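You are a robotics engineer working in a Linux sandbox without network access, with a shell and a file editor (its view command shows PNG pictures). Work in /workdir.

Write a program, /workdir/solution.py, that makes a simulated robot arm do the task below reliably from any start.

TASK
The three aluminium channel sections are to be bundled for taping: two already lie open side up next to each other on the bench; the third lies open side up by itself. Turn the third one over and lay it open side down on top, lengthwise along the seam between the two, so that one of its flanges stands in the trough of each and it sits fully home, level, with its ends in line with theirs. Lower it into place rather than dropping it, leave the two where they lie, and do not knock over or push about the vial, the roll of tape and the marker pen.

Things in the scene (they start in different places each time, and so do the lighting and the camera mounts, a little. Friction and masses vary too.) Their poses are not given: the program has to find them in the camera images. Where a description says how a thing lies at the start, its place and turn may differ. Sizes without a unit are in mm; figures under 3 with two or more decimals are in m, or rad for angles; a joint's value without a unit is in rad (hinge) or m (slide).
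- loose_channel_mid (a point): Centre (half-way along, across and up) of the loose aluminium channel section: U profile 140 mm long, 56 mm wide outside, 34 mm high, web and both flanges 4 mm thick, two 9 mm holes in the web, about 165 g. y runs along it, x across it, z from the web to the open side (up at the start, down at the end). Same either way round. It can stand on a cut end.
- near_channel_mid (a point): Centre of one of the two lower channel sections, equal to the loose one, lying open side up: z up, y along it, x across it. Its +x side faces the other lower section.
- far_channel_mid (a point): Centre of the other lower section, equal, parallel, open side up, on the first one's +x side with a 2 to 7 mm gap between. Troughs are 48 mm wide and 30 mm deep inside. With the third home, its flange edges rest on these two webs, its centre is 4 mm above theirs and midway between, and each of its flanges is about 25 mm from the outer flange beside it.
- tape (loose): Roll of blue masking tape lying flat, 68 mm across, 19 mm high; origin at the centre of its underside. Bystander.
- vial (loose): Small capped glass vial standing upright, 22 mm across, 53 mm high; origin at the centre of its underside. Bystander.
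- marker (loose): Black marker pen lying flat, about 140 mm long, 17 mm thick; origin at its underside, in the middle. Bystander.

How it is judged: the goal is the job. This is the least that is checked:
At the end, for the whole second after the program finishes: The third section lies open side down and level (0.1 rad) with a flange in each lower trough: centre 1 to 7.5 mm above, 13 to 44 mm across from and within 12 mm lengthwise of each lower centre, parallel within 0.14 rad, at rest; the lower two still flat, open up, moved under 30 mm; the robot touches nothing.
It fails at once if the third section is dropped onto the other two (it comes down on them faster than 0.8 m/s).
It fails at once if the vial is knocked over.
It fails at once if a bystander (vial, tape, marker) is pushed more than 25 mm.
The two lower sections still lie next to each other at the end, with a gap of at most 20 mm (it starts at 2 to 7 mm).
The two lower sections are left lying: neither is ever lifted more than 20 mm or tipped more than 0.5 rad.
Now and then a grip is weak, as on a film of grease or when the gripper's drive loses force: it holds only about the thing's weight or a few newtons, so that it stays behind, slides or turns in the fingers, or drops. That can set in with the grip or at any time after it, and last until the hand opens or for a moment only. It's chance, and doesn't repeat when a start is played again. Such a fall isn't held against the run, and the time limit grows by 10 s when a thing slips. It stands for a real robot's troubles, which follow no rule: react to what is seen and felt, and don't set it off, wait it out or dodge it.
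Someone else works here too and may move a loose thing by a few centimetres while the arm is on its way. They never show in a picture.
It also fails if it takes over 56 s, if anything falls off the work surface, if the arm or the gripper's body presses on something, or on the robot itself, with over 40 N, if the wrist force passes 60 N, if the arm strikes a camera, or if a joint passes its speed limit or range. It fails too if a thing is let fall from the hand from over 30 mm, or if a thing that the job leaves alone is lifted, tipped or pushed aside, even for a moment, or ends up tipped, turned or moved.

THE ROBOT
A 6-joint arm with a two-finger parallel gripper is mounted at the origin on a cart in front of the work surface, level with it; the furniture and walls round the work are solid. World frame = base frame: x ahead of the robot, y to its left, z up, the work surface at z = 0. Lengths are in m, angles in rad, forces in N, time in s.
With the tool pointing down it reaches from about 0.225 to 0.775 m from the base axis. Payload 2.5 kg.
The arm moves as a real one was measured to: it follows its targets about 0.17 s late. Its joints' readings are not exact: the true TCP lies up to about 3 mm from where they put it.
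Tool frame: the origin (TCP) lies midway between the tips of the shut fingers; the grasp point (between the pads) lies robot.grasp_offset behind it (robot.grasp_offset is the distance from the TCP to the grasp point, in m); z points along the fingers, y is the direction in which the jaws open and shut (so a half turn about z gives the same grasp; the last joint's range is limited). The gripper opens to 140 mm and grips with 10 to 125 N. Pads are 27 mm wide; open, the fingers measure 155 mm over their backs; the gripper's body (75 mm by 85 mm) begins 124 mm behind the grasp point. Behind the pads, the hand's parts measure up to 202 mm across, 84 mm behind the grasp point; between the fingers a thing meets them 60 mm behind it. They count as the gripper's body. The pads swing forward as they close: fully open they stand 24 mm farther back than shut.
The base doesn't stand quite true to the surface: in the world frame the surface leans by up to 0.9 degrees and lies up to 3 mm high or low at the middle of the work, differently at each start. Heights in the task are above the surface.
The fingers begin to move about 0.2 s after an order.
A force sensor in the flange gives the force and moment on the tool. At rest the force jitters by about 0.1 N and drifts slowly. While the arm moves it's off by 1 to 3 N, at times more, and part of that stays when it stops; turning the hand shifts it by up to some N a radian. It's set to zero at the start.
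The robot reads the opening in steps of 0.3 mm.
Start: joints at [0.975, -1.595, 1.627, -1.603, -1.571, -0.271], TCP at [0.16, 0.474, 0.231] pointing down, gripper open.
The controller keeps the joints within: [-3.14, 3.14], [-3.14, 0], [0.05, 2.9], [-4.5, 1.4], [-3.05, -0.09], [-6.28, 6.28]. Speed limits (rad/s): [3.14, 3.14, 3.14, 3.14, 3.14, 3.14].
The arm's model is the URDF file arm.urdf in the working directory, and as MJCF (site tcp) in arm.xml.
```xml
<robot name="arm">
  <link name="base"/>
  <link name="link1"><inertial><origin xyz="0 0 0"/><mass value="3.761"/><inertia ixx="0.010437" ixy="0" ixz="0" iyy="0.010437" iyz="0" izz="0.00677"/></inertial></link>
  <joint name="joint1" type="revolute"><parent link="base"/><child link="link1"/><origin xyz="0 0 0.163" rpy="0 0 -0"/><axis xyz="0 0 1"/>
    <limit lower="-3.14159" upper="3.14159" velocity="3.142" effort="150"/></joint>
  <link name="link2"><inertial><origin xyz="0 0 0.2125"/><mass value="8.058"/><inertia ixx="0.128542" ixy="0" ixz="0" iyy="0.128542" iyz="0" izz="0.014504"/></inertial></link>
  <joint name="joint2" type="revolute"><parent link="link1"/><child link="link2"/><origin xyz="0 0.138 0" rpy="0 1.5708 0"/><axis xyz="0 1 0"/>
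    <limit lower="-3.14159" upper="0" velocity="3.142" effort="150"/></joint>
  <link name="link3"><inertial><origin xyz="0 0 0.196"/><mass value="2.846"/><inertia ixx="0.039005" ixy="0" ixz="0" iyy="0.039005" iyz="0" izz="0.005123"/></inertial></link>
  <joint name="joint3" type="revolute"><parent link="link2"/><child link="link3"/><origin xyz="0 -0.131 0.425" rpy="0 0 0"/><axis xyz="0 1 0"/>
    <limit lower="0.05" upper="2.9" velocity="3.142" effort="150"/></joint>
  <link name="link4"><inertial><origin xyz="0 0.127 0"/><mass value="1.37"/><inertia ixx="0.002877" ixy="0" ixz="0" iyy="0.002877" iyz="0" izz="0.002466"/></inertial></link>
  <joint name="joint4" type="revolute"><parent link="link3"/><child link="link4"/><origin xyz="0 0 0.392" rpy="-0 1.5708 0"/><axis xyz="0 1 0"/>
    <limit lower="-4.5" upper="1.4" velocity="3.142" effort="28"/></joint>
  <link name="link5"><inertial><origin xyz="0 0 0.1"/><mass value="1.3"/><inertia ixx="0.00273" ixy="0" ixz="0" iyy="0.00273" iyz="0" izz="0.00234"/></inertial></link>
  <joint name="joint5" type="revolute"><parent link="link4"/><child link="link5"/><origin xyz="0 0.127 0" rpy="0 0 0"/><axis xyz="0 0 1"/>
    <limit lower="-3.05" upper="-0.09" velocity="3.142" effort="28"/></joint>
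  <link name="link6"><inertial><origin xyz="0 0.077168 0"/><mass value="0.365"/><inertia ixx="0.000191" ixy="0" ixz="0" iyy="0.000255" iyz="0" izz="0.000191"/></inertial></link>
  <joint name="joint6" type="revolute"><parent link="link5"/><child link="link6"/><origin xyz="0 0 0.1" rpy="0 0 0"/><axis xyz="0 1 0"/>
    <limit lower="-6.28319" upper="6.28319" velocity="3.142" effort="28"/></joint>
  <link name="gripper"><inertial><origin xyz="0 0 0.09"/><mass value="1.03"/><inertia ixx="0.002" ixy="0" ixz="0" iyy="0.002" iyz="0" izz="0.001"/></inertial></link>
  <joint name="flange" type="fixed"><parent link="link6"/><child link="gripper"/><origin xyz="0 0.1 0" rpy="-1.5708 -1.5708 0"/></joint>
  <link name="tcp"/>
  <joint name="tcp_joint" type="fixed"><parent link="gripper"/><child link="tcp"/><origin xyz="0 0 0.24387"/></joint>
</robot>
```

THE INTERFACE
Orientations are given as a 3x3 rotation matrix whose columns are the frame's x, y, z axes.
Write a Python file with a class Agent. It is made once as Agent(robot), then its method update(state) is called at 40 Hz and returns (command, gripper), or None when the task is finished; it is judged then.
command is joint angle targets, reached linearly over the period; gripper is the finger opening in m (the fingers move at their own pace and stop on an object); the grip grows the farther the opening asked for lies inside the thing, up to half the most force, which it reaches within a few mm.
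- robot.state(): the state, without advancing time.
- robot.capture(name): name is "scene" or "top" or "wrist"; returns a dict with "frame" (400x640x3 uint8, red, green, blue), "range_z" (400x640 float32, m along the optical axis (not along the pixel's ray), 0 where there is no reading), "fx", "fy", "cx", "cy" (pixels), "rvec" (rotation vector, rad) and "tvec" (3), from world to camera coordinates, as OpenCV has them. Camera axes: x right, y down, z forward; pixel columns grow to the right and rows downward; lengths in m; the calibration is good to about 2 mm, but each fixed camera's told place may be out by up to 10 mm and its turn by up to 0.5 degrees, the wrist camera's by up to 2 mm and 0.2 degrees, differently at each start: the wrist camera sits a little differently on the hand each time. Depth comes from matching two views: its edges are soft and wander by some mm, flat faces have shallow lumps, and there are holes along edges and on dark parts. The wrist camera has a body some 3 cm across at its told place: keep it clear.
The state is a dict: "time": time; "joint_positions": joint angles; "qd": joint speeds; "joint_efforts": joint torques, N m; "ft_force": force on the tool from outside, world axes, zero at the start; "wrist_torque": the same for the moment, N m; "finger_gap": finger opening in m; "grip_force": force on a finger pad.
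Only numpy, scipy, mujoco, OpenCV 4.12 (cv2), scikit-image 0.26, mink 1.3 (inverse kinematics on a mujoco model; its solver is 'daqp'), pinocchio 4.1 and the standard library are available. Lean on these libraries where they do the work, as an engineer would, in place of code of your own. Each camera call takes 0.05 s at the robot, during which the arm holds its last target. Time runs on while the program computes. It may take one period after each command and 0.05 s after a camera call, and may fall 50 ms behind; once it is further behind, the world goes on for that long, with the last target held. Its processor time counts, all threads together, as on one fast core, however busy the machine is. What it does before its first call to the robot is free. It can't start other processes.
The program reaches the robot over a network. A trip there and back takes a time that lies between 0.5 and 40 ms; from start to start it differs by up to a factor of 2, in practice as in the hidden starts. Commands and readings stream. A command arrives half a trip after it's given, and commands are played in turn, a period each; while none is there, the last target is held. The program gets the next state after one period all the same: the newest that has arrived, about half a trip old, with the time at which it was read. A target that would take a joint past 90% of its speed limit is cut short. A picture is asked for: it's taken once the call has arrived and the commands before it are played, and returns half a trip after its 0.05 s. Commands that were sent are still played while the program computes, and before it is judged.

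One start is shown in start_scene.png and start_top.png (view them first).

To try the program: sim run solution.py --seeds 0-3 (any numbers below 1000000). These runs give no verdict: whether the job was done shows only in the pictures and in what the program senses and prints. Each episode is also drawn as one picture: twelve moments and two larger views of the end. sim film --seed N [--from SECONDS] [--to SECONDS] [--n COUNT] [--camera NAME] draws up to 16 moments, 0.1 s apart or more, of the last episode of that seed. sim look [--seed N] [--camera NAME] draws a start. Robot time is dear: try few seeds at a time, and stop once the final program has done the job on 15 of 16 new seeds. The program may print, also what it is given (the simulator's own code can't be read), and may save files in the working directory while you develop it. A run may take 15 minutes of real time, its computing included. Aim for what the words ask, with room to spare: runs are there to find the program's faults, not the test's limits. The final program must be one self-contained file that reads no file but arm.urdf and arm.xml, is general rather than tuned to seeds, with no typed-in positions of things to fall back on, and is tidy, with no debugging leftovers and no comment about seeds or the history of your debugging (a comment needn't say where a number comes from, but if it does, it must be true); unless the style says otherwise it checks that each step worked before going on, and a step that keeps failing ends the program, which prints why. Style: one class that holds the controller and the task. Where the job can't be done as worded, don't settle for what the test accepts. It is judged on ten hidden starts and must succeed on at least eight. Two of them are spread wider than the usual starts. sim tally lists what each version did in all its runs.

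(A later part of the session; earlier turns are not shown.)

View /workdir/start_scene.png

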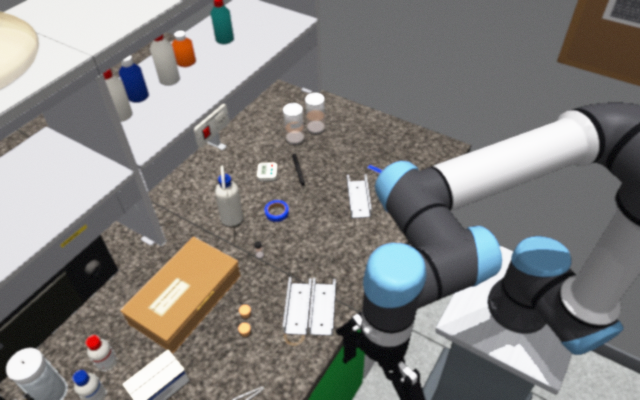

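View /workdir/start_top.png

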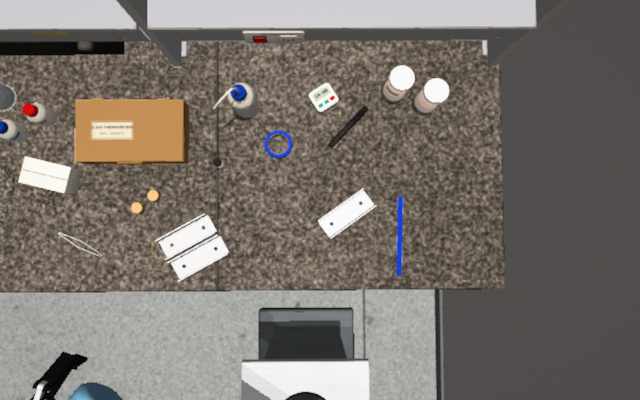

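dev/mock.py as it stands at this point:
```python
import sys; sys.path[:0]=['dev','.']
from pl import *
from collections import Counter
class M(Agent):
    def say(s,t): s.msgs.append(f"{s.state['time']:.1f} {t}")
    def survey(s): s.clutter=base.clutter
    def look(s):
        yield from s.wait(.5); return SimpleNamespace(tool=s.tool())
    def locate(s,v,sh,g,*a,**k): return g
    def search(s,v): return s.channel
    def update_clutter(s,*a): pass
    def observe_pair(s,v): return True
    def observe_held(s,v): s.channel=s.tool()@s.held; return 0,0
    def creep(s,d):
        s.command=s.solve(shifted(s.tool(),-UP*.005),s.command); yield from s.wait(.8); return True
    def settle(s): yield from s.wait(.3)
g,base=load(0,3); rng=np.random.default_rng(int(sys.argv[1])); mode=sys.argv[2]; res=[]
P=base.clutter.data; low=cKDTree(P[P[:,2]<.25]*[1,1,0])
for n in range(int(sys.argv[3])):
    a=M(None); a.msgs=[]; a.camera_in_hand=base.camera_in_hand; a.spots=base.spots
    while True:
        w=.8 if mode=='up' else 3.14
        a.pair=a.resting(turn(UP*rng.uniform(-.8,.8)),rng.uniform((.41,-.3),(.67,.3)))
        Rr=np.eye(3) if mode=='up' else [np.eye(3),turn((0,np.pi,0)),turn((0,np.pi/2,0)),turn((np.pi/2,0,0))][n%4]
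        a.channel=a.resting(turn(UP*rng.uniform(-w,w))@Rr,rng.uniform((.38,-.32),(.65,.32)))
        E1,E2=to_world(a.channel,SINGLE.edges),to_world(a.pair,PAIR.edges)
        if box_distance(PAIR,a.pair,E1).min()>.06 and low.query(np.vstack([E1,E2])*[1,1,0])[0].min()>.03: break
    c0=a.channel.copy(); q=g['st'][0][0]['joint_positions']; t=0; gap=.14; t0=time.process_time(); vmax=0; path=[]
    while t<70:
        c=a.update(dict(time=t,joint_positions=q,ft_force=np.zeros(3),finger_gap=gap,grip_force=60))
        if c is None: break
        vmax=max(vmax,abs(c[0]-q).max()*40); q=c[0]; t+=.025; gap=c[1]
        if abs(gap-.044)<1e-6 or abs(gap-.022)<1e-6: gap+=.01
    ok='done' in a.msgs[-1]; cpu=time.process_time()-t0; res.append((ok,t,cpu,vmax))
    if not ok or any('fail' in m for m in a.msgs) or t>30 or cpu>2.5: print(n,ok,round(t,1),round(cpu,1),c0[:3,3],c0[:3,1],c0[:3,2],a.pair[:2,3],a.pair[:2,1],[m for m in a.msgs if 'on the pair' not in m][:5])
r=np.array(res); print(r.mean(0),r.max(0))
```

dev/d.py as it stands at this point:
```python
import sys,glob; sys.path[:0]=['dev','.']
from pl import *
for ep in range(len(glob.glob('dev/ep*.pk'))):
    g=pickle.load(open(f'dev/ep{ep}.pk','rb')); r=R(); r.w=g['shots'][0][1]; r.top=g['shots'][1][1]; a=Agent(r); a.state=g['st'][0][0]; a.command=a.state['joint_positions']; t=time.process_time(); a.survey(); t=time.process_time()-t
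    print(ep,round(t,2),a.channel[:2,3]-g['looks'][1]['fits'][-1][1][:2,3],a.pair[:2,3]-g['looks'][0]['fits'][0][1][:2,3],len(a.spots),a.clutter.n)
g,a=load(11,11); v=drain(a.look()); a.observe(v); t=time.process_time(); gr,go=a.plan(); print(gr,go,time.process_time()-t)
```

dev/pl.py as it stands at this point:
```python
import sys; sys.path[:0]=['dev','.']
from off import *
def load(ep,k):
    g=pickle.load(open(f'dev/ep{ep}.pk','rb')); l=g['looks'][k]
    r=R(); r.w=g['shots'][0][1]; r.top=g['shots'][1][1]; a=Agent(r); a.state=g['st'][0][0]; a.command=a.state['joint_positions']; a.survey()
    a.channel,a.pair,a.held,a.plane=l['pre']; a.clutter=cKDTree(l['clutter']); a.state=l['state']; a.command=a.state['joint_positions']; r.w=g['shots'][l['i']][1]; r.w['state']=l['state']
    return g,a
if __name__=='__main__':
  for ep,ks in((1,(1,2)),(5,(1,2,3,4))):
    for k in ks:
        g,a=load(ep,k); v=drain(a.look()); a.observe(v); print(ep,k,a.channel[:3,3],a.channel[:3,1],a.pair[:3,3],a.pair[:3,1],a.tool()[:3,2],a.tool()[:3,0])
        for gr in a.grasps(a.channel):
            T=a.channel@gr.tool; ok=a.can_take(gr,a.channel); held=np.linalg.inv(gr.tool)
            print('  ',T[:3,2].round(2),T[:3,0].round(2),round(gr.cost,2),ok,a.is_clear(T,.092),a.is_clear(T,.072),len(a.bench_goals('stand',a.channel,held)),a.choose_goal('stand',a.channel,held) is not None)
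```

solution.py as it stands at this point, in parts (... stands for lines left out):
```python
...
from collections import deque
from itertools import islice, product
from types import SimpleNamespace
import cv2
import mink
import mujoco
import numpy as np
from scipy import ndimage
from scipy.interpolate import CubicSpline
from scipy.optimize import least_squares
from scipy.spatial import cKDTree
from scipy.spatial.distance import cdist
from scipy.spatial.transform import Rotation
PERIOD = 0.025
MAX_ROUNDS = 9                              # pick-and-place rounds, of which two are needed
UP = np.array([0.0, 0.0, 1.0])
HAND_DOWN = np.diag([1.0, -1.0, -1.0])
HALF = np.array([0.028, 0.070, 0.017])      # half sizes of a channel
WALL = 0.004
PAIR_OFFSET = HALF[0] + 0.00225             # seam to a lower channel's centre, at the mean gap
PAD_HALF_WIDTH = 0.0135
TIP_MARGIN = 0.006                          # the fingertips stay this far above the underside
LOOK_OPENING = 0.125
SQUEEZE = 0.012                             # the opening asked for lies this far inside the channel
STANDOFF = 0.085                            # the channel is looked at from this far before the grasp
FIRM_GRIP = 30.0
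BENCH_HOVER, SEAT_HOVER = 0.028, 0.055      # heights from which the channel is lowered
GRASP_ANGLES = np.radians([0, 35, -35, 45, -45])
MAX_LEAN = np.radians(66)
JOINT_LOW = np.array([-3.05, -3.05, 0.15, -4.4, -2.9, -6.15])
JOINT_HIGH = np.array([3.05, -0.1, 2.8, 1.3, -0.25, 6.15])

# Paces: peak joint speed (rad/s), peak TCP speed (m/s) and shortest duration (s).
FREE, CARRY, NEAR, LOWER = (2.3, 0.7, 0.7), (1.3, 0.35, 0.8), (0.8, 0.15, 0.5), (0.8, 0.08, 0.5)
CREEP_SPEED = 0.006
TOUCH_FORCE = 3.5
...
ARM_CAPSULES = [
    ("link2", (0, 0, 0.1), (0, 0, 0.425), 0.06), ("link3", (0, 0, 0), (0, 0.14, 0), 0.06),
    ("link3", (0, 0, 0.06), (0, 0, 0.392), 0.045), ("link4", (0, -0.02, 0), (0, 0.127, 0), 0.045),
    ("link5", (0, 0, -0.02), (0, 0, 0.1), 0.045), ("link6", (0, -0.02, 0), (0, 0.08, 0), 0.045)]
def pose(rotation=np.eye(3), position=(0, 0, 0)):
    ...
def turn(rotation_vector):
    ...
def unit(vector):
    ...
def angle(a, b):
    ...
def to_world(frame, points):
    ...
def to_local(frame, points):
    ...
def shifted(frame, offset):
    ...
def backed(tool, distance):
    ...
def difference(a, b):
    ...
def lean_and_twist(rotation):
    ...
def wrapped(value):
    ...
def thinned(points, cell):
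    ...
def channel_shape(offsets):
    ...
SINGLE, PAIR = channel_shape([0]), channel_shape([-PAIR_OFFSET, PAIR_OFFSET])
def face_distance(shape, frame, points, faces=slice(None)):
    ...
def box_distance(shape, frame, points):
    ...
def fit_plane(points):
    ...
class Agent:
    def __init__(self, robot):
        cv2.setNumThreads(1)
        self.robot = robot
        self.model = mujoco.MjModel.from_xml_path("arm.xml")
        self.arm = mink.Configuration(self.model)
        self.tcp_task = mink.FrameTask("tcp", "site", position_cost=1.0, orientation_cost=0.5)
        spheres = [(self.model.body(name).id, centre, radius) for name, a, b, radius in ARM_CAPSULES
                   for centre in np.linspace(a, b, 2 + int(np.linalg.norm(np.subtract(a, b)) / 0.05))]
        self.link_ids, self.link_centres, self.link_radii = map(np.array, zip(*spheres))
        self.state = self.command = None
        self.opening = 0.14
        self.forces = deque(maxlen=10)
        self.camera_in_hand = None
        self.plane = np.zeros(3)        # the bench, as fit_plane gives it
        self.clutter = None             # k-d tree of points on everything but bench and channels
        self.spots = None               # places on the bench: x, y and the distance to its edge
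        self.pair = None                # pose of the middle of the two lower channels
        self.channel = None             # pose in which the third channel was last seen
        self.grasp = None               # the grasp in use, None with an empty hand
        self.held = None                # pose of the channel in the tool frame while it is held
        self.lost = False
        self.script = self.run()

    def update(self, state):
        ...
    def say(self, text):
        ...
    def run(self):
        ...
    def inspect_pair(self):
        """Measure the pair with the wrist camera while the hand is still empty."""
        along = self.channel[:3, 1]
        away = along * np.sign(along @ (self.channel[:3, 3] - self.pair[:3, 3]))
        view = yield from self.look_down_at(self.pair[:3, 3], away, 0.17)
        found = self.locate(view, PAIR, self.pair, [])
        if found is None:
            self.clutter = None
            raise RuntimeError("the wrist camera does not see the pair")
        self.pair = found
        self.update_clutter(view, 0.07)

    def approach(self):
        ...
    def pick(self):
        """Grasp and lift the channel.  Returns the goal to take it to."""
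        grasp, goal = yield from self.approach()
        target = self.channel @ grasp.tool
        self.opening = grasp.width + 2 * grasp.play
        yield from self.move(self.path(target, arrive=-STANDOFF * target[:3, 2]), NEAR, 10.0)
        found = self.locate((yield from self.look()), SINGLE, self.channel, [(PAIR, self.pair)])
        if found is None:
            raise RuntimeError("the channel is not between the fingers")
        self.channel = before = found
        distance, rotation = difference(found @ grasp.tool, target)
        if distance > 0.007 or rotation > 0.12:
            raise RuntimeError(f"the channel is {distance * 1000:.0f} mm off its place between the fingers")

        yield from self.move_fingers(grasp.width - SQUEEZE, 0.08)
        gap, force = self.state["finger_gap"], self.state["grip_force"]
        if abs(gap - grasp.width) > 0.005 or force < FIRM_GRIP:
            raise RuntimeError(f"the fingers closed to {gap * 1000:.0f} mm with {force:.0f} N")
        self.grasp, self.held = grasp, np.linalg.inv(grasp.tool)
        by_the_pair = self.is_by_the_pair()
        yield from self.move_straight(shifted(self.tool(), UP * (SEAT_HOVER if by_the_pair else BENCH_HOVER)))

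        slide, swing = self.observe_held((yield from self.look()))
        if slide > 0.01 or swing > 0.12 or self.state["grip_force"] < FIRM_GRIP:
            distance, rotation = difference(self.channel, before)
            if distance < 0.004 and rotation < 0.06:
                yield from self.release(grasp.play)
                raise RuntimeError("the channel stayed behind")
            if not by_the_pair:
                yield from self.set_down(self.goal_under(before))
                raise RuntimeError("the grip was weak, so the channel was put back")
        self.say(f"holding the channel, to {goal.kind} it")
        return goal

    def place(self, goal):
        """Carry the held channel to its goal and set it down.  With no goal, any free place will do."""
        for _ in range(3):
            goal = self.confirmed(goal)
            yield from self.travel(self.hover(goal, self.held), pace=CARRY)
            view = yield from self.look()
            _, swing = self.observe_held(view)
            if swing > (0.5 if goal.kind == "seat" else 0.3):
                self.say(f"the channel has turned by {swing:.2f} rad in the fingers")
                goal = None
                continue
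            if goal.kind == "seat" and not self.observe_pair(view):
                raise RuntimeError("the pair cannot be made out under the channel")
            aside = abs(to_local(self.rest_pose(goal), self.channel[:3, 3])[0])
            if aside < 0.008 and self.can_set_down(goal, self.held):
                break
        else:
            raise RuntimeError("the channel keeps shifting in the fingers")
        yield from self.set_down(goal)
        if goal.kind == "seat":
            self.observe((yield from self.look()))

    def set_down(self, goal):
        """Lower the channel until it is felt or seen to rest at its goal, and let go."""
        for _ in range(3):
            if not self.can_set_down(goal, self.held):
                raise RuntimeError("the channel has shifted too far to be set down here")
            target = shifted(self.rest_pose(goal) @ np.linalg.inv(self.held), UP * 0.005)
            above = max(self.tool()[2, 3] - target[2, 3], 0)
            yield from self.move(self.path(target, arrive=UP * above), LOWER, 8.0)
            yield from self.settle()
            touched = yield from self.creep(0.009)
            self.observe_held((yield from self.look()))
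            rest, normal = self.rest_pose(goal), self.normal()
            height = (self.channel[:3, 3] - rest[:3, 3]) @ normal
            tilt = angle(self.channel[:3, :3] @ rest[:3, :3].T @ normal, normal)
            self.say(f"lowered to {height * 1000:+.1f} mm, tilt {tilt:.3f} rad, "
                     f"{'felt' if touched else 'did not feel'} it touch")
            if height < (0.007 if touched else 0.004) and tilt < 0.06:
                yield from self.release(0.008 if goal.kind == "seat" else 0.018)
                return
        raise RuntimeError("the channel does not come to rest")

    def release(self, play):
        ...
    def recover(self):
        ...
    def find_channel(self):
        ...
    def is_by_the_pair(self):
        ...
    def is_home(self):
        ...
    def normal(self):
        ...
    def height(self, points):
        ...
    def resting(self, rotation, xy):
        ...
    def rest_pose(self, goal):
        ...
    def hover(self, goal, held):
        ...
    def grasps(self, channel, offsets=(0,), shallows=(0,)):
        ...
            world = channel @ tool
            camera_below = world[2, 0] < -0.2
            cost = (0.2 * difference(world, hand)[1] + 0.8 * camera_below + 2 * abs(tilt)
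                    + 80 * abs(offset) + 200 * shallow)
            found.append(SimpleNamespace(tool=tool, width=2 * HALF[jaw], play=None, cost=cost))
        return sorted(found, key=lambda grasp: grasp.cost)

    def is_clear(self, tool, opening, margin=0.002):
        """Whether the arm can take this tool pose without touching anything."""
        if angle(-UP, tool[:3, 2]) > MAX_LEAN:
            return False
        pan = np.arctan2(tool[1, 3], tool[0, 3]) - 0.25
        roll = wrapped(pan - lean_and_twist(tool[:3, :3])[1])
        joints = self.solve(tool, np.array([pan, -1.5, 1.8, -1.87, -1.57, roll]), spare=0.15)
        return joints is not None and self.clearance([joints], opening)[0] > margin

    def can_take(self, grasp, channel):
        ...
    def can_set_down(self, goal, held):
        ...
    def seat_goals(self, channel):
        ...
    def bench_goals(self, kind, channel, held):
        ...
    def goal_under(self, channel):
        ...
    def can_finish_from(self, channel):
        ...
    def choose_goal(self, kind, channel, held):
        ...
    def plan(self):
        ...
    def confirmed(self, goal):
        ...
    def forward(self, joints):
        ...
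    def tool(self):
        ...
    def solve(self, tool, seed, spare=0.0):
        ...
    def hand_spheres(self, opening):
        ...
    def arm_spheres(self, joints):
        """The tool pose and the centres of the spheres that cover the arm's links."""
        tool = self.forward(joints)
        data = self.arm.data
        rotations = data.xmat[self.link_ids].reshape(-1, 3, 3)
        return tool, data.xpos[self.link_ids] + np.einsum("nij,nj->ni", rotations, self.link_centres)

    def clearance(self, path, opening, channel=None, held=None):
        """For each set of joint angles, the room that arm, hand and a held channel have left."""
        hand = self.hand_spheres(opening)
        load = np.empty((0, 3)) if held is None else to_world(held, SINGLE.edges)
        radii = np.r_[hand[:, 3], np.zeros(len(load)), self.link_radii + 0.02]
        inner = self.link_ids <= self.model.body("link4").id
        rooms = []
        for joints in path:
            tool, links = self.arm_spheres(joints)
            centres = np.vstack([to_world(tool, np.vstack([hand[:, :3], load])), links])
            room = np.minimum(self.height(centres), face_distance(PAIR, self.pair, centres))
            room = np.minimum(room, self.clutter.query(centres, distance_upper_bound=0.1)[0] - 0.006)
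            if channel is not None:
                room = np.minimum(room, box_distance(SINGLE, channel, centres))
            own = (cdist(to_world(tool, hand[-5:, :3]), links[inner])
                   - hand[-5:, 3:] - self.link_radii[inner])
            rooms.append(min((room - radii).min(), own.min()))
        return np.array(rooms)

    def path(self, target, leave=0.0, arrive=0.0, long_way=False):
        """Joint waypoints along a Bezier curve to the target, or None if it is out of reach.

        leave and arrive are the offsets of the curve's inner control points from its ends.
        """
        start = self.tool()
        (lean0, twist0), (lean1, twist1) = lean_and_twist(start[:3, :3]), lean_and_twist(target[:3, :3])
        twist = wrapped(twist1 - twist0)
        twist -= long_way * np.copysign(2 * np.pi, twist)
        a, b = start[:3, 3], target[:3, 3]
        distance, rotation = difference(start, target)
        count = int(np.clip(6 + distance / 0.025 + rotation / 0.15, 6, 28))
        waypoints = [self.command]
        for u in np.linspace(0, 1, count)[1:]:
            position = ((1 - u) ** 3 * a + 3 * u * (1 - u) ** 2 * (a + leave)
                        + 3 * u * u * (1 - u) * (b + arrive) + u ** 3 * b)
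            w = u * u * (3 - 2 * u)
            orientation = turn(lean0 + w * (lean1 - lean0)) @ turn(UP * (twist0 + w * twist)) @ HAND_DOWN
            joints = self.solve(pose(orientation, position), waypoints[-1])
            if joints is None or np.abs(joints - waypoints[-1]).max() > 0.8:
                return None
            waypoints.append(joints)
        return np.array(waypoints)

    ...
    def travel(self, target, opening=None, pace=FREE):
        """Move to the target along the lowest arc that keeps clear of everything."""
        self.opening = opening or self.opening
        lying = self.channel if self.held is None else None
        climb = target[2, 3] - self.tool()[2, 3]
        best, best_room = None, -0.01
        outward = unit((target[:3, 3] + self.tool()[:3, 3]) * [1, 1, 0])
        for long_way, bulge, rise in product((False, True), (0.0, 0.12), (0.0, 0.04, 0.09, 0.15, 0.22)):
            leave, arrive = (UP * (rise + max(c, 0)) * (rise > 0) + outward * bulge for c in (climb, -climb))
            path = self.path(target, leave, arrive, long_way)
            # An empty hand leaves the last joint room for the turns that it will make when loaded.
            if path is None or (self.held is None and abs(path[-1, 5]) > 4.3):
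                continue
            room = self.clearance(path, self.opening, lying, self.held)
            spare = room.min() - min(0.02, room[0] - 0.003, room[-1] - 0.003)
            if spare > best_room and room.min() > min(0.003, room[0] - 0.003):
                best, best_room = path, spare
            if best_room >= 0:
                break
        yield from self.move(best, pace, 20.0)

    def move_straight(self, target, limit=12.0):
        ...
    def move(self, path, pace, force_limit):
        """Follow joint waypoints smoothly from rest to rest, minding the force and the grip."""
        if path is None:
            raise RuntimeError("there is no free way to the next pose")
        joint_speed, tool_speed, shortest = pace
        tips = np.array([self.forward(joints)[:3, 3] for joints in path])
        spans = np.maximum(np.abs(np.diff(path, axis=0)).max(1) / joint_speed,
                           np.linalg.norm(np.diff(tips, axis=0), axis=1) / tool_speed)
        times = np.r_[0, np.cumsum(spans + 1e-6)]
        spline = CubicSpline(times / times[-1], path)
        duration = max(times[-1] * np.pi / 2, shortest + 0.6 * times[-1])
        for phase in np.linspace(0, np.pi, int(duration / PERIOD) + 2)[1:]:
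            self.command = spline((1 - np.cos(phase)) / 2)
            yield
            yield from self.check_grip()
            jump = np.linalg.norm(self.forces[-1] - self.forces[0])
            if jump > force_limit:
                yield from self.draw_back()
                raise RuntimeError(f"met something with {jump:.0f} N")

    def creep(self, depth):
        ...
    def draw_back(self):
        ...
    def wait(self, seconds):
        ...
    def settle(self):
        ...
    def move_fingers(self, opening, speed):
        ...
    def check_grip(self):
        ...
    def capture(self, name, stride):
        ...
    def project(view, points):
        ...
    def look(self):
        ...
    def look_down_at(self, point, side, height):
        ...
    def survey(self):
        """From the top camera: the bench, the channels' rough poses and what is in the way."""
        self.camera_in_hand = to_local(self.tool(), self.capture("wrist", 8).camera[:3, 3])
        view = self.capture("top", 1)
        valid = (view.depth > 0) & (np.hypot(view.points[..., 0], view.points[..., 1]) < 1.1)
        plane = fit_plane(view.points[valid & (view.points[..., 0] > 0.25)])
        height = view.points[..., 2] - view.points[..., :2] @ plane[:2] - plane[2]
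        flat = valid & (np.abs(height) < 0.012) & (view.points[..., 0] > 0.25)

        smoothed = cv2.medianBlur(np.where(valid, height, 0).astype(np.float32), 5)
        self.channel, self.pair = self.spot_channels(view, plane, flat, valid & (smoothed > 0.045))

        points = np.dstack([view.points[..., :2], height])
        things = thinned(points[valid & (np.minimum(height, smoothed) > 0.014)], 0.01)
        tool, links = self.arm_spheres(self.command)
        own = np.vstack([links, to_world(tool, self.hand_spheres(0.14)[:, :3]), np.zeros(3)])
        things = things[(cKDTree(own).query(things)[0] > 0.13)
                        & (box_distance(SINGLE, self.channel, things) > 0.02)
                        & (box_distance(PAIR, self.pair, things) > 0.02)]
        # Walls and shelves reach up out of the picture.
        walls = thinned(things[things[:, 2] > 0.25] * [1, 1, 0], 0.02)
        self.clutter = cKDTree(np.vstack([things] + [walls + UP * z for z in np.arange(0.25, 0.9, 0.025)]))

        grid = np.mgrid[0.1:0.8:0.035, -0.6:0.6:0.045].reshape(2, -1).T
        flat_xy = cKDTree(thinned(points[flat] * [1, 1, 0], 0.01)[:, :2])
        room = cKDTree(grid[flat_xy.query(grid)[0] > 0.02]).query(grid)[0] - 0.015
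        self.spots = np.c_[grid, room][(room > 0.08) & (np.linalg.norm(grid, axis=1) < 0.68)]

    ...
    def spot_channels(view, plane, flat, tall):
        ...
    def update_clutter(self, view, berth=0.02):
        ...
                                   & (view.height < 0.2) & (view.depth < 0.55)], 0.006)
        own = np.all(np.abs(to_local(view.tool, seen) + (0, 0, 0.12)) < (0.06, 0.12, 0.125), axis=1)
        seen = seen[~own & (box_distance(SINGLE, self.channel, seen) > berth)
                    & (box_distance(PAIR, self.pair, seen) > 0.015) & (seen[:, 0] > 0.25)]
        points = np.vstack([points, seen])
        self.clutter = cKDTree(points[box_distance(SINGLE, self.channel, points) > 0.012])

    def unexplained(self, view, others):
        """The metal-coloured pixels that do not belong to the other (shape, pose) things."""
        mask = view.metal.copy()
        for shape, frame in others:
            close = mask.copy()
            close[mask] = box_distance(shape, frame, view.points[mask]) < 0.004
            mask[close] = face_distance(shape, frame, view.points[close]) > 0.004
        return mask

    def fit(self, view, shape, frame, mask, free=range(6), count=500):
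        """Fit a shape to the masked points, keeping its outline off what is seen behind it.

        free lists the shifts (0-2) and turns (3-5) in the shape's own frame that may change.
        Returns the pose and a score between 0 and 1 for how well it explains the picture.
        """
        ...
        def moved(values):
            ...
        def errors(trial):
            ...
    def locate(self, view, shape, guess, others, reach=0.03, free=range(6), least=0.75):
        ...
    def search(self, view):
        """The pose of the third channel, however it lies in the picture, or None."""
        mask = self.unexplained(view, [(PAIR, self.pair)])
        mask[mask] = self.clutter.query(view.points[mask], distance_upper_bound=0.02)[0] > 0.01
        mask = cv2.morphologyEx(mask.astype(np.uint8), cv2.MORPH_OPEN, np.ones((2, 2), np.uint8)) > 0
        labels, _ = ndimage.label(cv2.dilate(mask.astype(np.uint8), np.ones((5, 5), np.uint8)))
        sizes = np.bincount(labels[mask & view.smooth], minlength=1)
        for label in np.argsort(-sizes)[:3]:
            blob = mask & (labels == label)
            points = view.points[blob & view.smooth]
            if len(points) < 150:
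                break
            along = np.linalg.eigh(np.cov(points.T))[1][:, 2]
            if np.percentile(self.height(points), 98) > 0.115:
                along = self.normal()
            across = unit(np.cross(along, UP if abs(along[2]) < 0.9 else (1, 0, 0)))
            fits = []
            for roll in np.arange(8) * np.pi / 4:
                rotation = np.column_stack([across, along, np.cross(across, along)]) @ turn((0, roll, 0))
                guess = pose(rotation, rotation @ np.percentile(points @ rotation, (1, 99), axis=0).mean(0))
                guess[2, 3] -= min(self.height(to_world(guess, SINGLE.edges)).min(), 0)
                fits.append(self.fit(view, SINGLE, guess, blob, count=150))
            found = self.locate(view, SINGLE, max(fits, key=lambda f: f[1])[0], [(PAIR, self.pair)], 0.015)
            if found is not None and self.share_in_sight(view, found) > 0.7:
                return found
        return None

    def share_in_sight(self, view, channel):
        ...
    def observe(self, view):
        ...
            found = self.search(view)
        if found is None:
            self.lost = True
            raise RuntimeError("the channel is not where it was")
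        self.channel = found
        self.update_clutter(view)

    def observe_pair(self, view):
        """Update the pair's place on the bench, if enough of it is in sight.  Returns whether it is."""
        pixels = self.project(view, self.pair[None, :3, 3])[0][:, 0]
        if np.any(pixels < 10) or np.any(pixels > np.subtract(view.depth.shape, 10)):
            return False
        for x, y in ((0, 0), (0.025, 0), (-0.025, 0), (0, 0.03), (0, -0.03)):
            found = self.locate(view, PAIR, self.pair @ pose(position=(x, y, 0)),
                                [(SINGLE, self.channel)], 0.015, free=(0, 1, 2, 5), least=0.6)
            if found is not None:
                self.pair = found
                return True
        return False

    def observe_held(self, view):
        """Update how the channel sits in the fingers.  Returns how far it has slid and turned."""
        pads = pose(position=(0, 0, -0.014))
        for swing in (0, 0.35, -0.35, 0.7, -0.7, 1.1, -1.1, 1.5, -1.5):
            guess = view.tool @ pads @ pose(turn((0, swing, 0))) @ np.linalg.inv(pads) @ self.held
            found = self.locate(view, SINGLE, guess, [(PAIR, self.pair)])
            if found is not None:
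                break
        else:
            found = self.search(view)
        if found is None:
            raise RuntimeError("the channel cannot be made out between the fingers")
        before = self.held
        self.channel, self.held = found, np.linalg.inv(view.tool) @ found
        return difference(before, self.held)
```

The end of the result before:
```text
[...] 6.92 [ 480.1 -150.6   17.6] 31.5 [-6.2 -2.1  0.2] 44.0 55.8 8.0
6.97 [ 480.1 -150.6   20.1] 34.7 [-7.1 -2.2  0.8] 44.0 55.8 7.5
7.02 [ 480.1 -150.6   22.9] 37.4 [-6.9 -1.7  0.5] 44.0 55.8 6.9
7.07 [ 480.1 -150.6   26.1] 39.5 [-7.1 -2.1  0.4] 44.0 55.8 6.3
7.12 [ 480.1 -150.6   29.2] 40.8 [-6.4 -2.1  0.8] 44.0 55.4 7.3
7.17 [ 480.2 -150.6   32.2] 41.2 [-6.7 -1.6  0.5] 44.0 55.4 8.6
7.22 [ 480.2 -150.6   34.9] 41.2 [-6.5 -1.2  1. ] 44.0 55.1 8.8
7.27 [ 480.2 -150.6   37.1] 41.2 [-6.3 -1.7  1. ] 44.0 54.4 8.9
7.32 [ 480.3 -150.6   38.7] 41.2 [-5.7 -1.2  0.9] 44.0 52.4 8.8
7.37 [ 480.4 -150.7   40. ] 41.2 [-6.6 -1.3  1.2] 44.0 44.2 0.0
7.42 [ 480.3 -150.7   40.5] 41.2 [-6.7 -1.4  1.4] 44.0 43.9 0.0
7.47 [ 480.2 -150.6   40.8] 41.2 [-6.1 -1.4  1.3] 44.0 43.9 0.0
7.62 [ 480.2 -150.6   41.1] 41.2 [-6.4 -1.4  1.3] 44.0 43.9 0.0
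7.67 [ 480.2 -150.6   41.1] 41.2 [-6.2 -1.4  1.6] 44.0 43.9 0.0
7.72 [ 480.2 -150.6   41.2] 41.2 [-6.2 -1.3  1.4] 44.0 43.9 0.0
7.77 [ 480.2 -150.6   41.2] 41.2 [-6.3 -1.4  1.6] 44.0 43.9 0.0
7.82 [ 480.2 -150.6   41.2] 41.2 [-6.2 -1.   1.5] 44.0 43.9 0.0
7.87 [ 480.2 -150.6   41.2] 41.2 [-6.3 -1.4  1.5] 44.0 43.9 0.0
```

```bash
cd /workdir; python - <<'E'
exec(open('dev/ed.py').read())
rep('''        distance, rotation = difference(start, target)
        count = int(np.clip(6 + distance / 0.025 + rotation / 0.15, 6, 28))
''','''        rotation = abs(twist) + np.linalg.norm(lean1 - lean0)
        count = int(min(6 + np.linalg.norm(b - a) / 0.025 + rotation / 0.15, 30))
''')
between("            # An empty hand leaves","            room = self.clearance(path","            if path is None:\n                continue\n")
rep('''room[-1] - 0.003)
''','''room[-1] - 0.003)
            if self.held is None and abs(path[-1, 5]) > 4.3:
                spare = min(spare, -0.004)      # better to leave the last joint room for later turns
''')
save()
E
export OMP_NUM_THREADS=1; python dev/mock.py 5 up 60 > a.txt & python dev/mock.py 4 any 80 > b.txt & python dev/mock.py 2 any 80 >c.txt; wait; cat a.txt b.txt c.txt | cut -c1-330
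. dev/mk.sh; mk fb "(s.tool()@s.held)[2,2]<-.8"; mk fc "(s.tool()@s.held)[2,2]<-.998 and (s.tool()@s.held)[2,3]<.06"
sim run dev/fb.py --seeds 9,10;  sim run dev/fc.py --seeds 11
```

```text
34 False 70.0 2.5 [0.3895 0.1639 0.017 ] [0.6662 0.7458 0.    ] [0. 0. 1.] [ 0.5505 -0.2247] [-0.5381  0.8429] ['7.7 holding the channel, to stand it', '12.6 lowered to -0.0 mm, tilt 0.000 rad, felt it touch', '19.5 holding the channel, to seat it', '19.5 step failed: there is no free way to the next pose', '20.3 changing the go
[ 0.9833 26.9454  0.4519  2.2898] [ 1.     70.025   2.4795  2.3393]
[ 1.     21.6453  0.3935  2.2646] [ 1.     29.95    0.9141  2.3267]
24 True 30.6 0.6 [0.6033 0.2074 0.017 ] [-0.9999 -0.0136  0.    ] [0. 0. 1.] [ 0.6285 -0.1982] [-0.1123  0.9937] ['9.4 holding the channel, to stand it', '14.6 lowered to -0.0 mm, tilt 0.000 rad, felt it touch', '21.6 holding the channel, to seat it', '28.6 lowered to -0.0 mm, tilt 0.000 rad, felt it touch', '30.6 done: the thir
27 False 14.5 3.3 [ 0.5704 -0.2912  0.07  ] [0. 0. 1.] [-0.8298 -0.558   0.    ] [0.4316 0.0449] [-0.2594  0.9658] ['1.7 step failed: there is no free grasp on the channel', '3.5 found the channel at [ 0.57  -0.291  0.07 ]', '3.5 step failed: there is no free grasp on the channel', '5.0 found the channel at [ 0.57  -0.291  0.07 
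[ 0.9875 21.5887  0.4206  2.2413] [ 1.     30.625   3.2922  2.3259]
seed 9: ran (36.06 s, 1.19 s of it while the program computed)
  peaks (forces smoothed over 0.04 s; joint_speed as a share of its limit): {'wrist_N': 9.28, 'joint_speed': 0.7}; upsets: ['loose_channel was moved 22 mm at 3.2 s']
  printed:
    [  8.5 s] holding the channel, to stand it
    [ 12.5 s] lowered to +3.0 mm, tilt 0.004 rad, felt it touch
    [ 19.4 s] holding the channel, to seat it
    INJECT at 20.6
    [ 21.1 s] step failed: the channel has left the fingers
    [ 23.9 s]   score 0.69 pair=True
    [ 23.9 s] found the channel at [0.524 0.162 0.02 ]
    [ 29.0 s] holding the channel, to seat it
    [ 32.8 s] lowered to +0.0 mm, tilt 0.000 rad, felt it touch
    [ 34.7 s] on the pair: -1.3 mm across, -1.1 mm along, 4.1 mm above, tilt 0.002 rad, skew 0.020 rad
    [ 34.7 s] done: the third channel is home
    saved ep 12
seed 10: stopped at 27.03 s: the force at the wrist passed 60 N (27.03 s, 1.02 s of it while the program computed)
  peaks (forces smoothed over 0.04 s; joint_speed as a share of its limit): {'wrist_N': 60.1, 'joint_speed': 0.68}
  printed:
    [  7.4 s] holding the channel, to stand it
    [ 11.6 s] lowered to +1.7 mm, tilt 0.002 rad, felt it touch
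    [ 18.8 s] holding the channel, to seat it
    INJECT at 19.9
    [ 20.4 s] step failed: the channel has left the fingers
    [ 23.2 s]   score 0.49 pair=True
    [ 23.2 s]   score 0.59 pair=True
    [ 23.2 s]   score 0.42 pair=True
    [ 23.2 s]   score 0.35 pair=True
    [ 23.2 s]   score 0.54 pair=True
    [ 23.2 s]   score 0.71 pair=True
    [ 23.2 s] found the channel at [ 0.585 -0.114  0.02 ]
    [ 24.8 s]   score 0.84 pair=True
    [ 24.8 s]   score 0.87 pair=False
    [ 26.0 s]   score 0.80 pair=True
    [ 26.0 s]   score 0.84 pair=False
    [ 27.0 s] step failed: met something with 29 N
seed 9 drawn, picture: /workdir/pics/film_15_9.png
seed 10 drawn, picture: /workdir/pics/film_15_10.png
2 run
seed 11: stopped at 22.87 s: the force at the wrist passed 60 N (22.87 s, 0.65 s of it while the program computed)
  peaks (forces smoothed over 0.04 s; joint_speed as a share of its limit): {'wrist_N': 61.51, 'joint_speed': 0.7}
  printed:
    [  8.1 s] holding the channel, to stand it
    [ 12.4 s] lowered to +1.4 mm, tilt 0.003 rad, felt it touch
    [ 19.6 s] holding the channel, to seat it
    INJECT at 22.3
    [ 22.8 s] step failed: met something with 51 N
seed 11 drawn, picture: /workdir/pics/film_16_11.png
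1 run
```

```bash
cd /workdir; sim film --seed 10 --from 19.8 --to 27 --n 12 --camera wrist; sim film --seed 11 --from 22.1 --to 22.9 --n 8 --camera wrist;  sed -e 's/    def settle(s): yield/    def move(s,p,*k):\n        if p is None and not hasattr(s,"dbg"):\n            s.dbg=1; T=s.tg; print("from",s.tool()[:3,3],s.tool()[:3,2],s.command,"to",T[:3,3],T[:3,2],T[:3,0])\n            for lw in(0,1):\n                for r in(0,.09,.22):\n                    q=s.path(T,UP*r,UP*r,lw); print(lw,r,None if q is None else (s.clearance(q,s.opening,s.channel if s.held is None else None,s.held)*1000).round())\n        yield from super().move(p,*k)\n    def travel(s,t,*a,**k):\n        s.tg=t; yield from super().travel(t,*a,**k)\n    def settle(s): yield/' dev/mock.py > dev/mock2.py; OMP_NUM_THREADS=1 python dev/mock2.py 5 up 35 | cut -c1-220
```

```text
picture: /workdir/pics/part_0_10.png
picture: /workdir/pics/part_1_11.png
from [0.4846 0.1186 0.0888] [-0.2041 -0.677  -0.7071] [ 0.3592 -1.0874  1.4953 -1.4334 -2.1677 -3.8888] to [ 0.5555 -0.2324  0.0745] [ 0.3805 -0.596  -0.7071] [-0.3805  0.596  -0.7071]
0 0 [ 7.  7.  6.  6.  5.  4.  3.  3.  2.  2.  3.  4.  5.  8. 10. 14. 18. 22. 11.  9.  9. 11. 15. 19. 23. 28. 31. 32. 33. 33.]
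0 0.09 [ 7.  7.  6.  6.  5.  4.  3.  3.  2.  2.  3.  4.  5.  8. 10. 14. 18. 22. 27. 30. 33. 36. 40. 43. 47. 49. 52. 47. 40. 33.]
0 0.22 [ 7.  7.  6.  6.  5.  4.  3.  3.  2.  2.  3.  4.  5.  8. 10. 14. 18. 22. 27. 30. 33. 36. 40. 43. 47. 49. 52. 53. 52. 33.]
1 0 None
1 0.09 None
1 0.22 None
34 False 70.0 2.7 [0.3895 0.1639 0.017 ] [0.6662 0.7458 0.    ] [0. 0. 1.] [ 0.5505 -0.2247] [-0.5381  0.8429] ['7.7 holding the channel, to stand it', '12.6 lowered to -0.0 mm, tilt 0.000 rad, felt it touch', '19.5 hold
[ 0.9714 27.5557  0.5787  2.2891] [ 1.     70.025   2.6904  2.3393]
```

View /workdir/pics/part_0_10.png

View /workdir/pics/part_1_11.png

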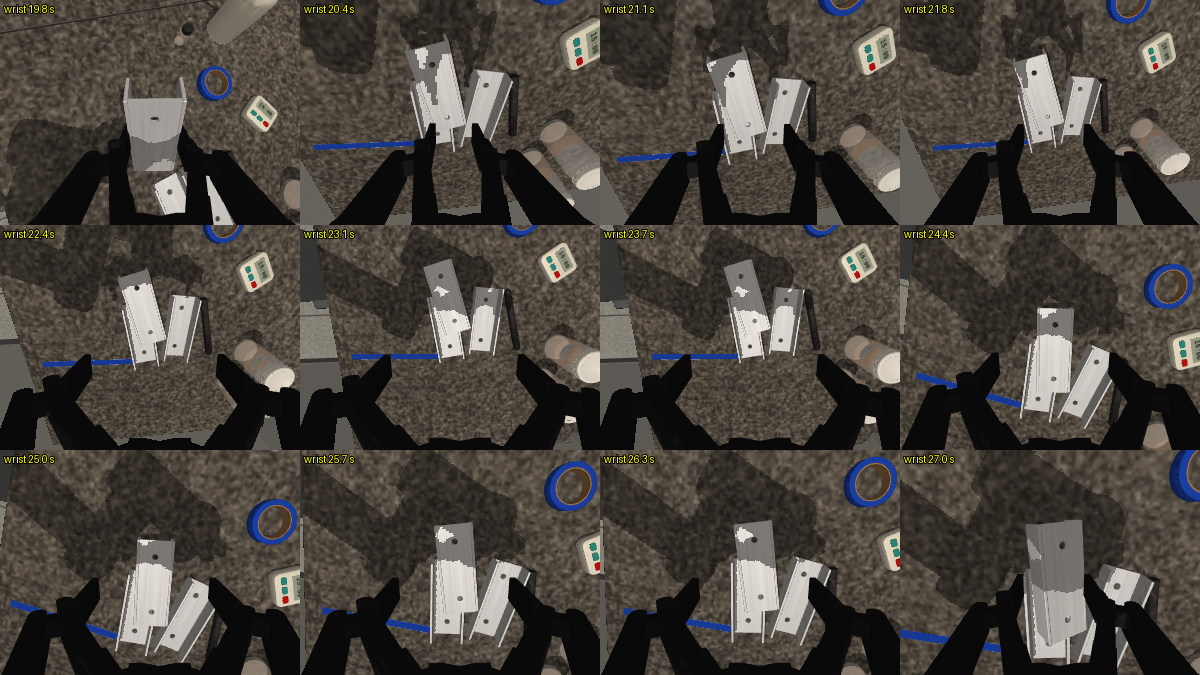

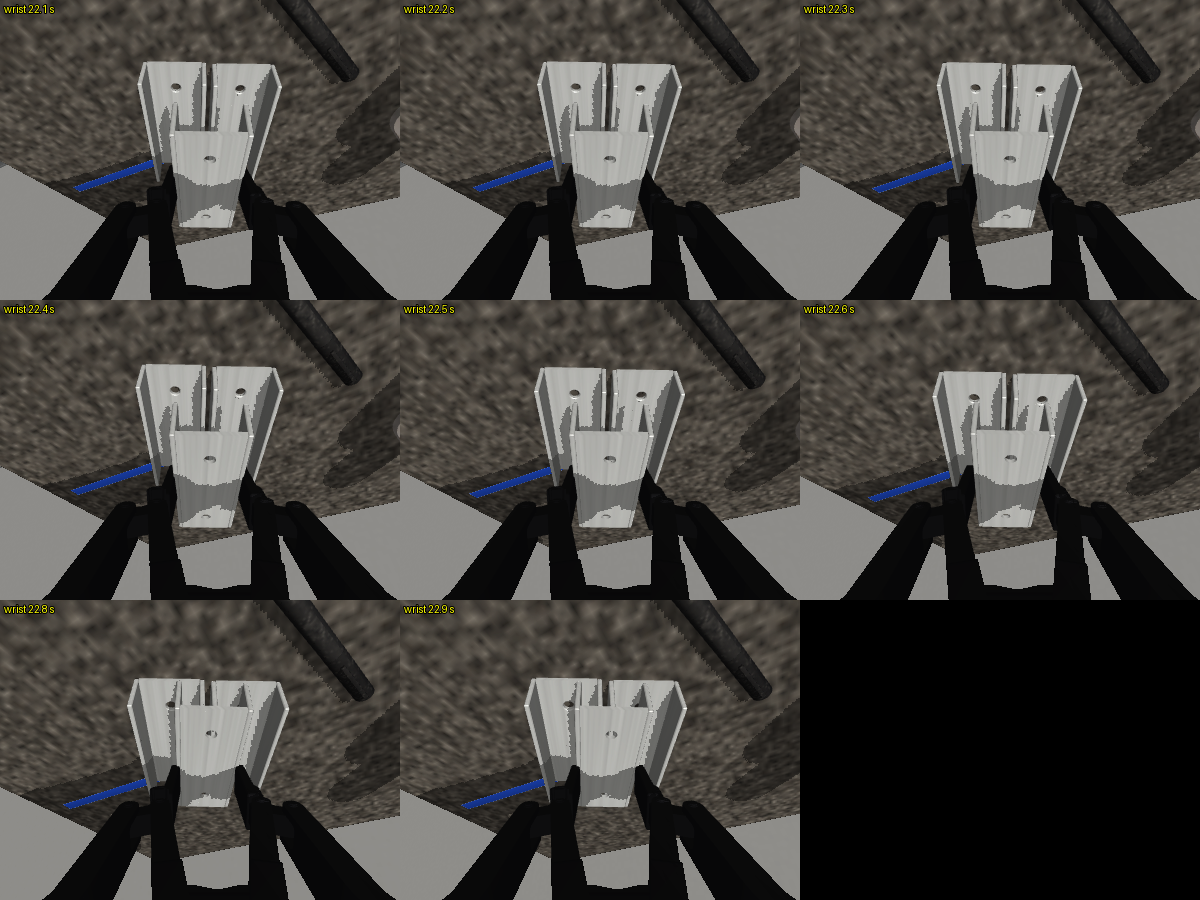

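```bash
cd /workdir; python - <<'E'
exec(open('dev/ed.py').read())
s=s.replace("[(PAIR, self.pair)]","self.lower")
rep("        self.channel = None             # pose in","        self.lower = None               # their own two poses\n        self.channel = None             # pose in")
rep('''        found = self.locate(view, PAIR, self.pair, [])
        if found is None:
            self.clutter = None
            raise RuntimeError("the wrist camera does not see the pair")
        self.pair = found
''','''        found = self.locate(view, PAIR, self.pair, [])
        if found is None:
            self.clutter = None
            raise RuntimeError("the wrist camera does not see the pair")
        self.set_pair(found)
''')
rep("        self.channel, self.pair = self.spot_channels(view, plane, flat, valid & (smoothed > 0.045))\n",
    "        self.channel, pair = self.spot_channels(view, plane, flat, valid & (smoothed > 0.045))\n        self.set_pair(pair)\n")
rep("            room = np.minimum(self.height(centres), face_distance(PAIR, self.pair, centres))\n",
    "            room = np.min([self.height(centres), *(face_distance(SINGLE, p, centres) for p in self.lower)], 0)\n")
between("    def unexplained","    def fit(",'''    def unexplained(self, view, others):
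        """The metal-coloured pixels that do not belong to channels at the other poses."""
        mask = view.metal.copy()
        for frame in others:
            close = mask.copy()
            close[mask] = box_distance(SINGLE, frame, view.points[mask]) < 0.004
            mask[close] = face_distance(SINGLE, frame, view.points[close]) > 0.004
        return mask

''')
between("    def observe_pair","    def observe_held",'''    def set_pair(self, pair):
        self.pair = pair
        self.lower = [pair @ pose(position=(x, 0, 0)) for x in (-PAIR_OFFSET, PAIR_OFFSET)]

    def observe_pair(self, view):
        """Update the lower channels' places on the bench.  Returns whether they could be made out."""
        pixels = self.project(view, self.pair[None, :3, 3])[0][:, 0]
        if np.any(pixels < 10) or np.any(pixels > np.subtract(view.depth.shape, 10)):
            return False
        on_bench = (0, 1, 2, 5)
        found = self.locate(view, PAIR, self.pair, [self.channel], 0.015, on_bench, 0.9)
        if found is not None:
            self.set_pair(found)
            return True
        # They may have been knocked, so each is fitted by itself, the better seen one first.
        lower, located = list(self.lower), [False, False]
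        for i, shift in product((0, 1), (0.0, 0.012, -0.012)):
            guess = self.lower[i] @ pose(position=(shift, 0, 0))
            found = None if located[i] else self.locate(
                view, SINGLE, guess, [self.channel, lower[1 - i]], 0.012, on_bench, 0.65)
            if found is not None:
                lower[i], located[i] = found, True
        if all(located):
            self.lower = lower
            middle = Rotation.from_matrix([frame[:3, :3] for frame in lower]).mean().as_matrix()
            self.pair = pose(middle, (lower[0][:3, 3] + lower[1][:3, 3]) / 2)
        return all(located)

'''.replace(", the better seen one first",""))
rep('''            goal = self.confirmed(goal)
            yield from self.travel(self.hover(goal, self.held), pace=CARRY)
''','''            goal = self.confirmed(goal)
            if goal.kind == "seat":
                yield from self.line_up(goal)
            yield from self.travel(self.hover(goal, self.held), pace=CARRY)
''')
rep('''    def set_down(self, goal):''','''    def line_up(self, goal):
        """Finish the turn off the pair's nearer end, so that the channel comes over it low and level."""
        along = self.pair[:3, 1]
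        offset = LINE_UP * along * np.sign(along @ (self.channel[:3, 3] - self.pair[:3, 3]))
        target, xy = shifted(self.hover(goal, self.held), offset), (self.pair[:3, 3] + offset)[:2]
        far = np.linalg.norm(self.channel[:2, 3] - self.pair[:2, 3]) > 0.8 * LINE_UP
        over_bench = np.linalg.norm(self.spots[:, :2] - xy, axis=1).min() < 0.04
        if far and over_bench and self.is_clear(target, self.opening, 0.015, self.held):
            yield from self.travel(target, pace=CARRY)

    def set_down(self, goal):''')
rep("GRASP_ANGLES =","LINE_UP = 0.16                              # distance from the pair's middle at which the turn ends\nGRASP_ANGLES =")
rep("def is_clear(self, tool, opening, margin=0.002):","def is_clear(self, tool, opening, margin=0.002, held=None):")
rep("self.clearance([joints], opening)[0] > margin","self.clearance([joints], opening, held=held, own_margin=0.008)[0] > margin")
rep("def clearance(self, path, opening, channel=None, held=None):","def clearance(self, path, opening, channel=None, held=None, own_margin=0.0):")
rep("own.min()))","own.min() - own_margin))")
save()
E
grep -n "SINGLE, self.channel)" solution.py
sed -i 's/    def survey(s): s.clutter=base.clutter/    def survey(s): s.clutter=base.clutter; s.set_pair(s.pair)/' dev/mock.py
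sed -i "s/a.channel,a.pair,a.held,a.plane=l\['pre'\];/a.channel,a.pair,a.held,a.plane=l['pre']; a.set_pair(a.pair);/" dev/pl.py
export OMP_NUM_THREADS=1; python dev/mock.py 5 up 80 > a.txt & python dev/mock.py 6 up 80 > b.txt & python dev/mock.py 2 any 80 >c.txt; wait; cat a.txt b.txt c.txt | cut -c1-330
cat > dev/e.py <<'E'
import sys,glob; sys.path[:0]=['dev','.']
from pl import *
# pair fit on every recorded look in which the pair is in sight, rigid score and forced separate fit
for ep in (0,3,7,9,11,12):
    g=pickle.load(open(f'dev/ep{ep}.pk','rb'))
    for k,l in enumerate(g['looks']):
        if k and any(p for p,_ in l['fits']):
            _,a=load(ep,k); a.held=None; v=drain(a.look()); cs=[T for p,T in l['fits'] if not p and T is not None]; a.channel=cs[-1]
            f=a.fit; sc=[]
            def fit(*x,**y): r=f(*x,**y); sc.append(round(r[1],2)); return r
            a.fit=fit; ok=a.observe_pair(v); p=a.pair; loc=a.locate
            a.locate=lambda v,sh,*x,**y: None if sh is PAIR else loc(v,sh,*x,**y)
            ok2=a.observe_pair(v); print(ep,k,ok,ok2,np.array(sc[1::2]),to_local(p,a.pair[:3,3]),to_local(a.lower[0],a.lower[1][:3,3]))
            if ep==11 and k>10: break
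E
python dev/e.py
```

```text
[ 1.     27.0397  0.4773  2.2917] [ 1.     29.875   0.9256  2.3393]
9 True 30.4 0.8 [ 0.6152 -0.2084  0.017 ] [0.419 0.908 0.   ] [0. 0. 1.] [0.5221 0.1523] [-0.6438  0.7652] ['8.2 holding the channel, to stand it', '12.8 lowered to -0.0 mm, tilt 0.000 rad, felt it touch', '21.9 holding the channel, to seat it', '28.4 lowered to -0.0 mm, tilt 0.000 rad, felt it touch', '30.4 done: the third chan
10 True 30.1 0.8 [ 0.5574 -0.2602  0.017 ] [0.3804 0.9248 0.    ] [0. 0. 1.] [0.559  0.2167] [-0.2888  0.9574] ['8.2 holding the channel, to stand it', '12.9 lowered to -0.0 mm, tilt 0.000 rad, felt it touch', '21.9 holding the channel, to seat it', '28.1 lowered to -0.0 mm, tilt 0.000 rad, felt it touch', '30.1 done: the third 
24 True 30.2 0.5 [0.5452 0.0533 0.017 ] [0.5236 0.852  0.    ] [0. 0. 1.] [0.4772 0.2366] [-0.5967  0.8025] ['7.8 holding the channel, to stand it', '12.6 lowered to -0.0 mm, tilt 0.000 rad, felt it touch', '21.6 holding the channel, to seat it', '28.2 lowered to -0.0 mm, tilt 0.000 rad, felt it touch', '30.2 done: the third cha
25 True 30.2 0.5 [ 0.4116 -0.1233  0.017 ] [0.67   0.7424 0.    ] [0. 0. 1.] [0.4376 0.1381] [-0.0727  0.9974] ['7.9 holding the channel, to stand it', '12.6 lowered to -0.0 mm, tilt 0.000 rad, felt it touch', '21.7 holding the channel, to seat it', '28.2 lowered to -0.0 mm, tilt 0.000 rad, felt it touch', '30.2 done: the third 
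[ 1.     27.2272  0.4843  2.2867] [ 1.     30.4     0.8898  2.3264]
23 True 30.9 1.1 [ 0.532  -0.1941  0.07  ] [-0. -0.  1.] [0.0201 0.9998 0.    ] [0.437  0.0221] [-0.2977  0.9547] ['6.6 holding the channel, to stand it', '15.4 lowered to -0.0 mm, tilt 0.000 rad, felt it touch', '22.8 holding the channel, to seat it', '29.0 lowered to -0.0 mm, tilt 0.000 rad, felt it touch', '30.9 done: the thi
24 True 31.3 0.6 [0.6033 0.2074 0.017 ] [-0.9999 -0.0136  0.    ] [0. 0. 1.] [ 0.6285 -0.1982] [-0.1123  0.9937] ['9.4 holding the channel, to stand it', '14.6 lowered to -0.0 mm, tilt 0.000 rad, felt it touch', '21.6 holding the channel, to seat it', '29.3 lowered to -0.0 mm, tilt 0.000 rad, felt it touch', '31.3 done: the thir
27 False 14.5 3.5 [ 0.5704 -0.2912  0.07  ] [0. 0. 1.] [-0.8298 -0.558   0.    ] [0.4316 0.0449] [-0.2594  0.9658] ['1.7 step failed: there is no free grasp on the channel', '3.5 found the channel at [ 0.57  -0.291  0.07 ]', '3.5 step failed: there is no free grasp on the channel', '5.0 found the channel at [ 0.57  -0.291  0.07 
46 True 31.0 0.6 [ 0.4773 -0.0277  0.028 ] [0.8522 0.5232 0.    ] [ 0.5232 -0.8522  0.    ] [0.4402 0.1446] [-0.6283  0.778 ] ['7.7 holding the channel, to stand it', '12.3 lowered to -0.0 mm, tilt 0.000 rad, felt it touch', '22.4 holding the channel, to seat it', '29.0 lowered to -0.0 mm, tilt 0.000 rad, felt it touch', '31.0 d
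[ 0.9875 22.2922  0.4748  2.2411] [ 1.     31.3     3.4964  2.3259]
0 9 True True [0.99 0.99 1.  ] [-0.0007  0.0002  0.0001] [ 0.0628  0.0026 -0.0005]
3 9 True True [0.99 0.99 0.99] [ 0.0001 -0.0003 -0.    ] [0.0612 0.0011 0.0004]
7 9 True True [0.99 1.   1.  ] [-0.0001  0.0002 -0.    ] [ 0.0587  0.0021 -0.0002]
7 11 True True [0.91 0.92 0.93] [ 0.0003 -0.0003 -0.    ] [ 0.0584  0.0015 -0.0004]
9 4 True True [0.98 1.   1.  ] [ 0.0005 -0.0002 -0.    ] [ 0.0601 -0.0035  0.0001]
9 13 True True [0.99 0.99 0.99] [-0.0001  0.0005 -0.    ] [0.0611 0.0039 0.001 ]
9 15 True True [0.95 0.95 0.96] [-0.     -0.0001 -0.0001] [ 0.0603 -0.0012  0.0007]
11 10 True True [0.96 0.96 0.95] [0.0006 0.0003 0.0001] [ 0.0594 -0.0018 -0.0003]
11 11 True True [0.96 0.92 0.96] [0.0003 0.0009 0.0002] [ 0.0585 -0.0044 -0.0003]
12 10 True True [0.96 0.96 0.98] [0.0004 0.0001 0.    ] [ 0.0598 -0.0021 -0.    ]
12 11 True True [0.98 0.97 0.97] [0.0006 0.001  0.0001] [ 0.0601 -0.0036 -0.    ]
12 14 True True [0.98 0.97 0.99] [ 0.0001 -0.0001 -0.0001] [ 0.0598 -0.0028 -0.    ]
12 16 True True [0.98 0.99 0.98] [-0.0001 -0.0002 -0.0001] [ 0.0598 -0.0025 -0.    ]
```

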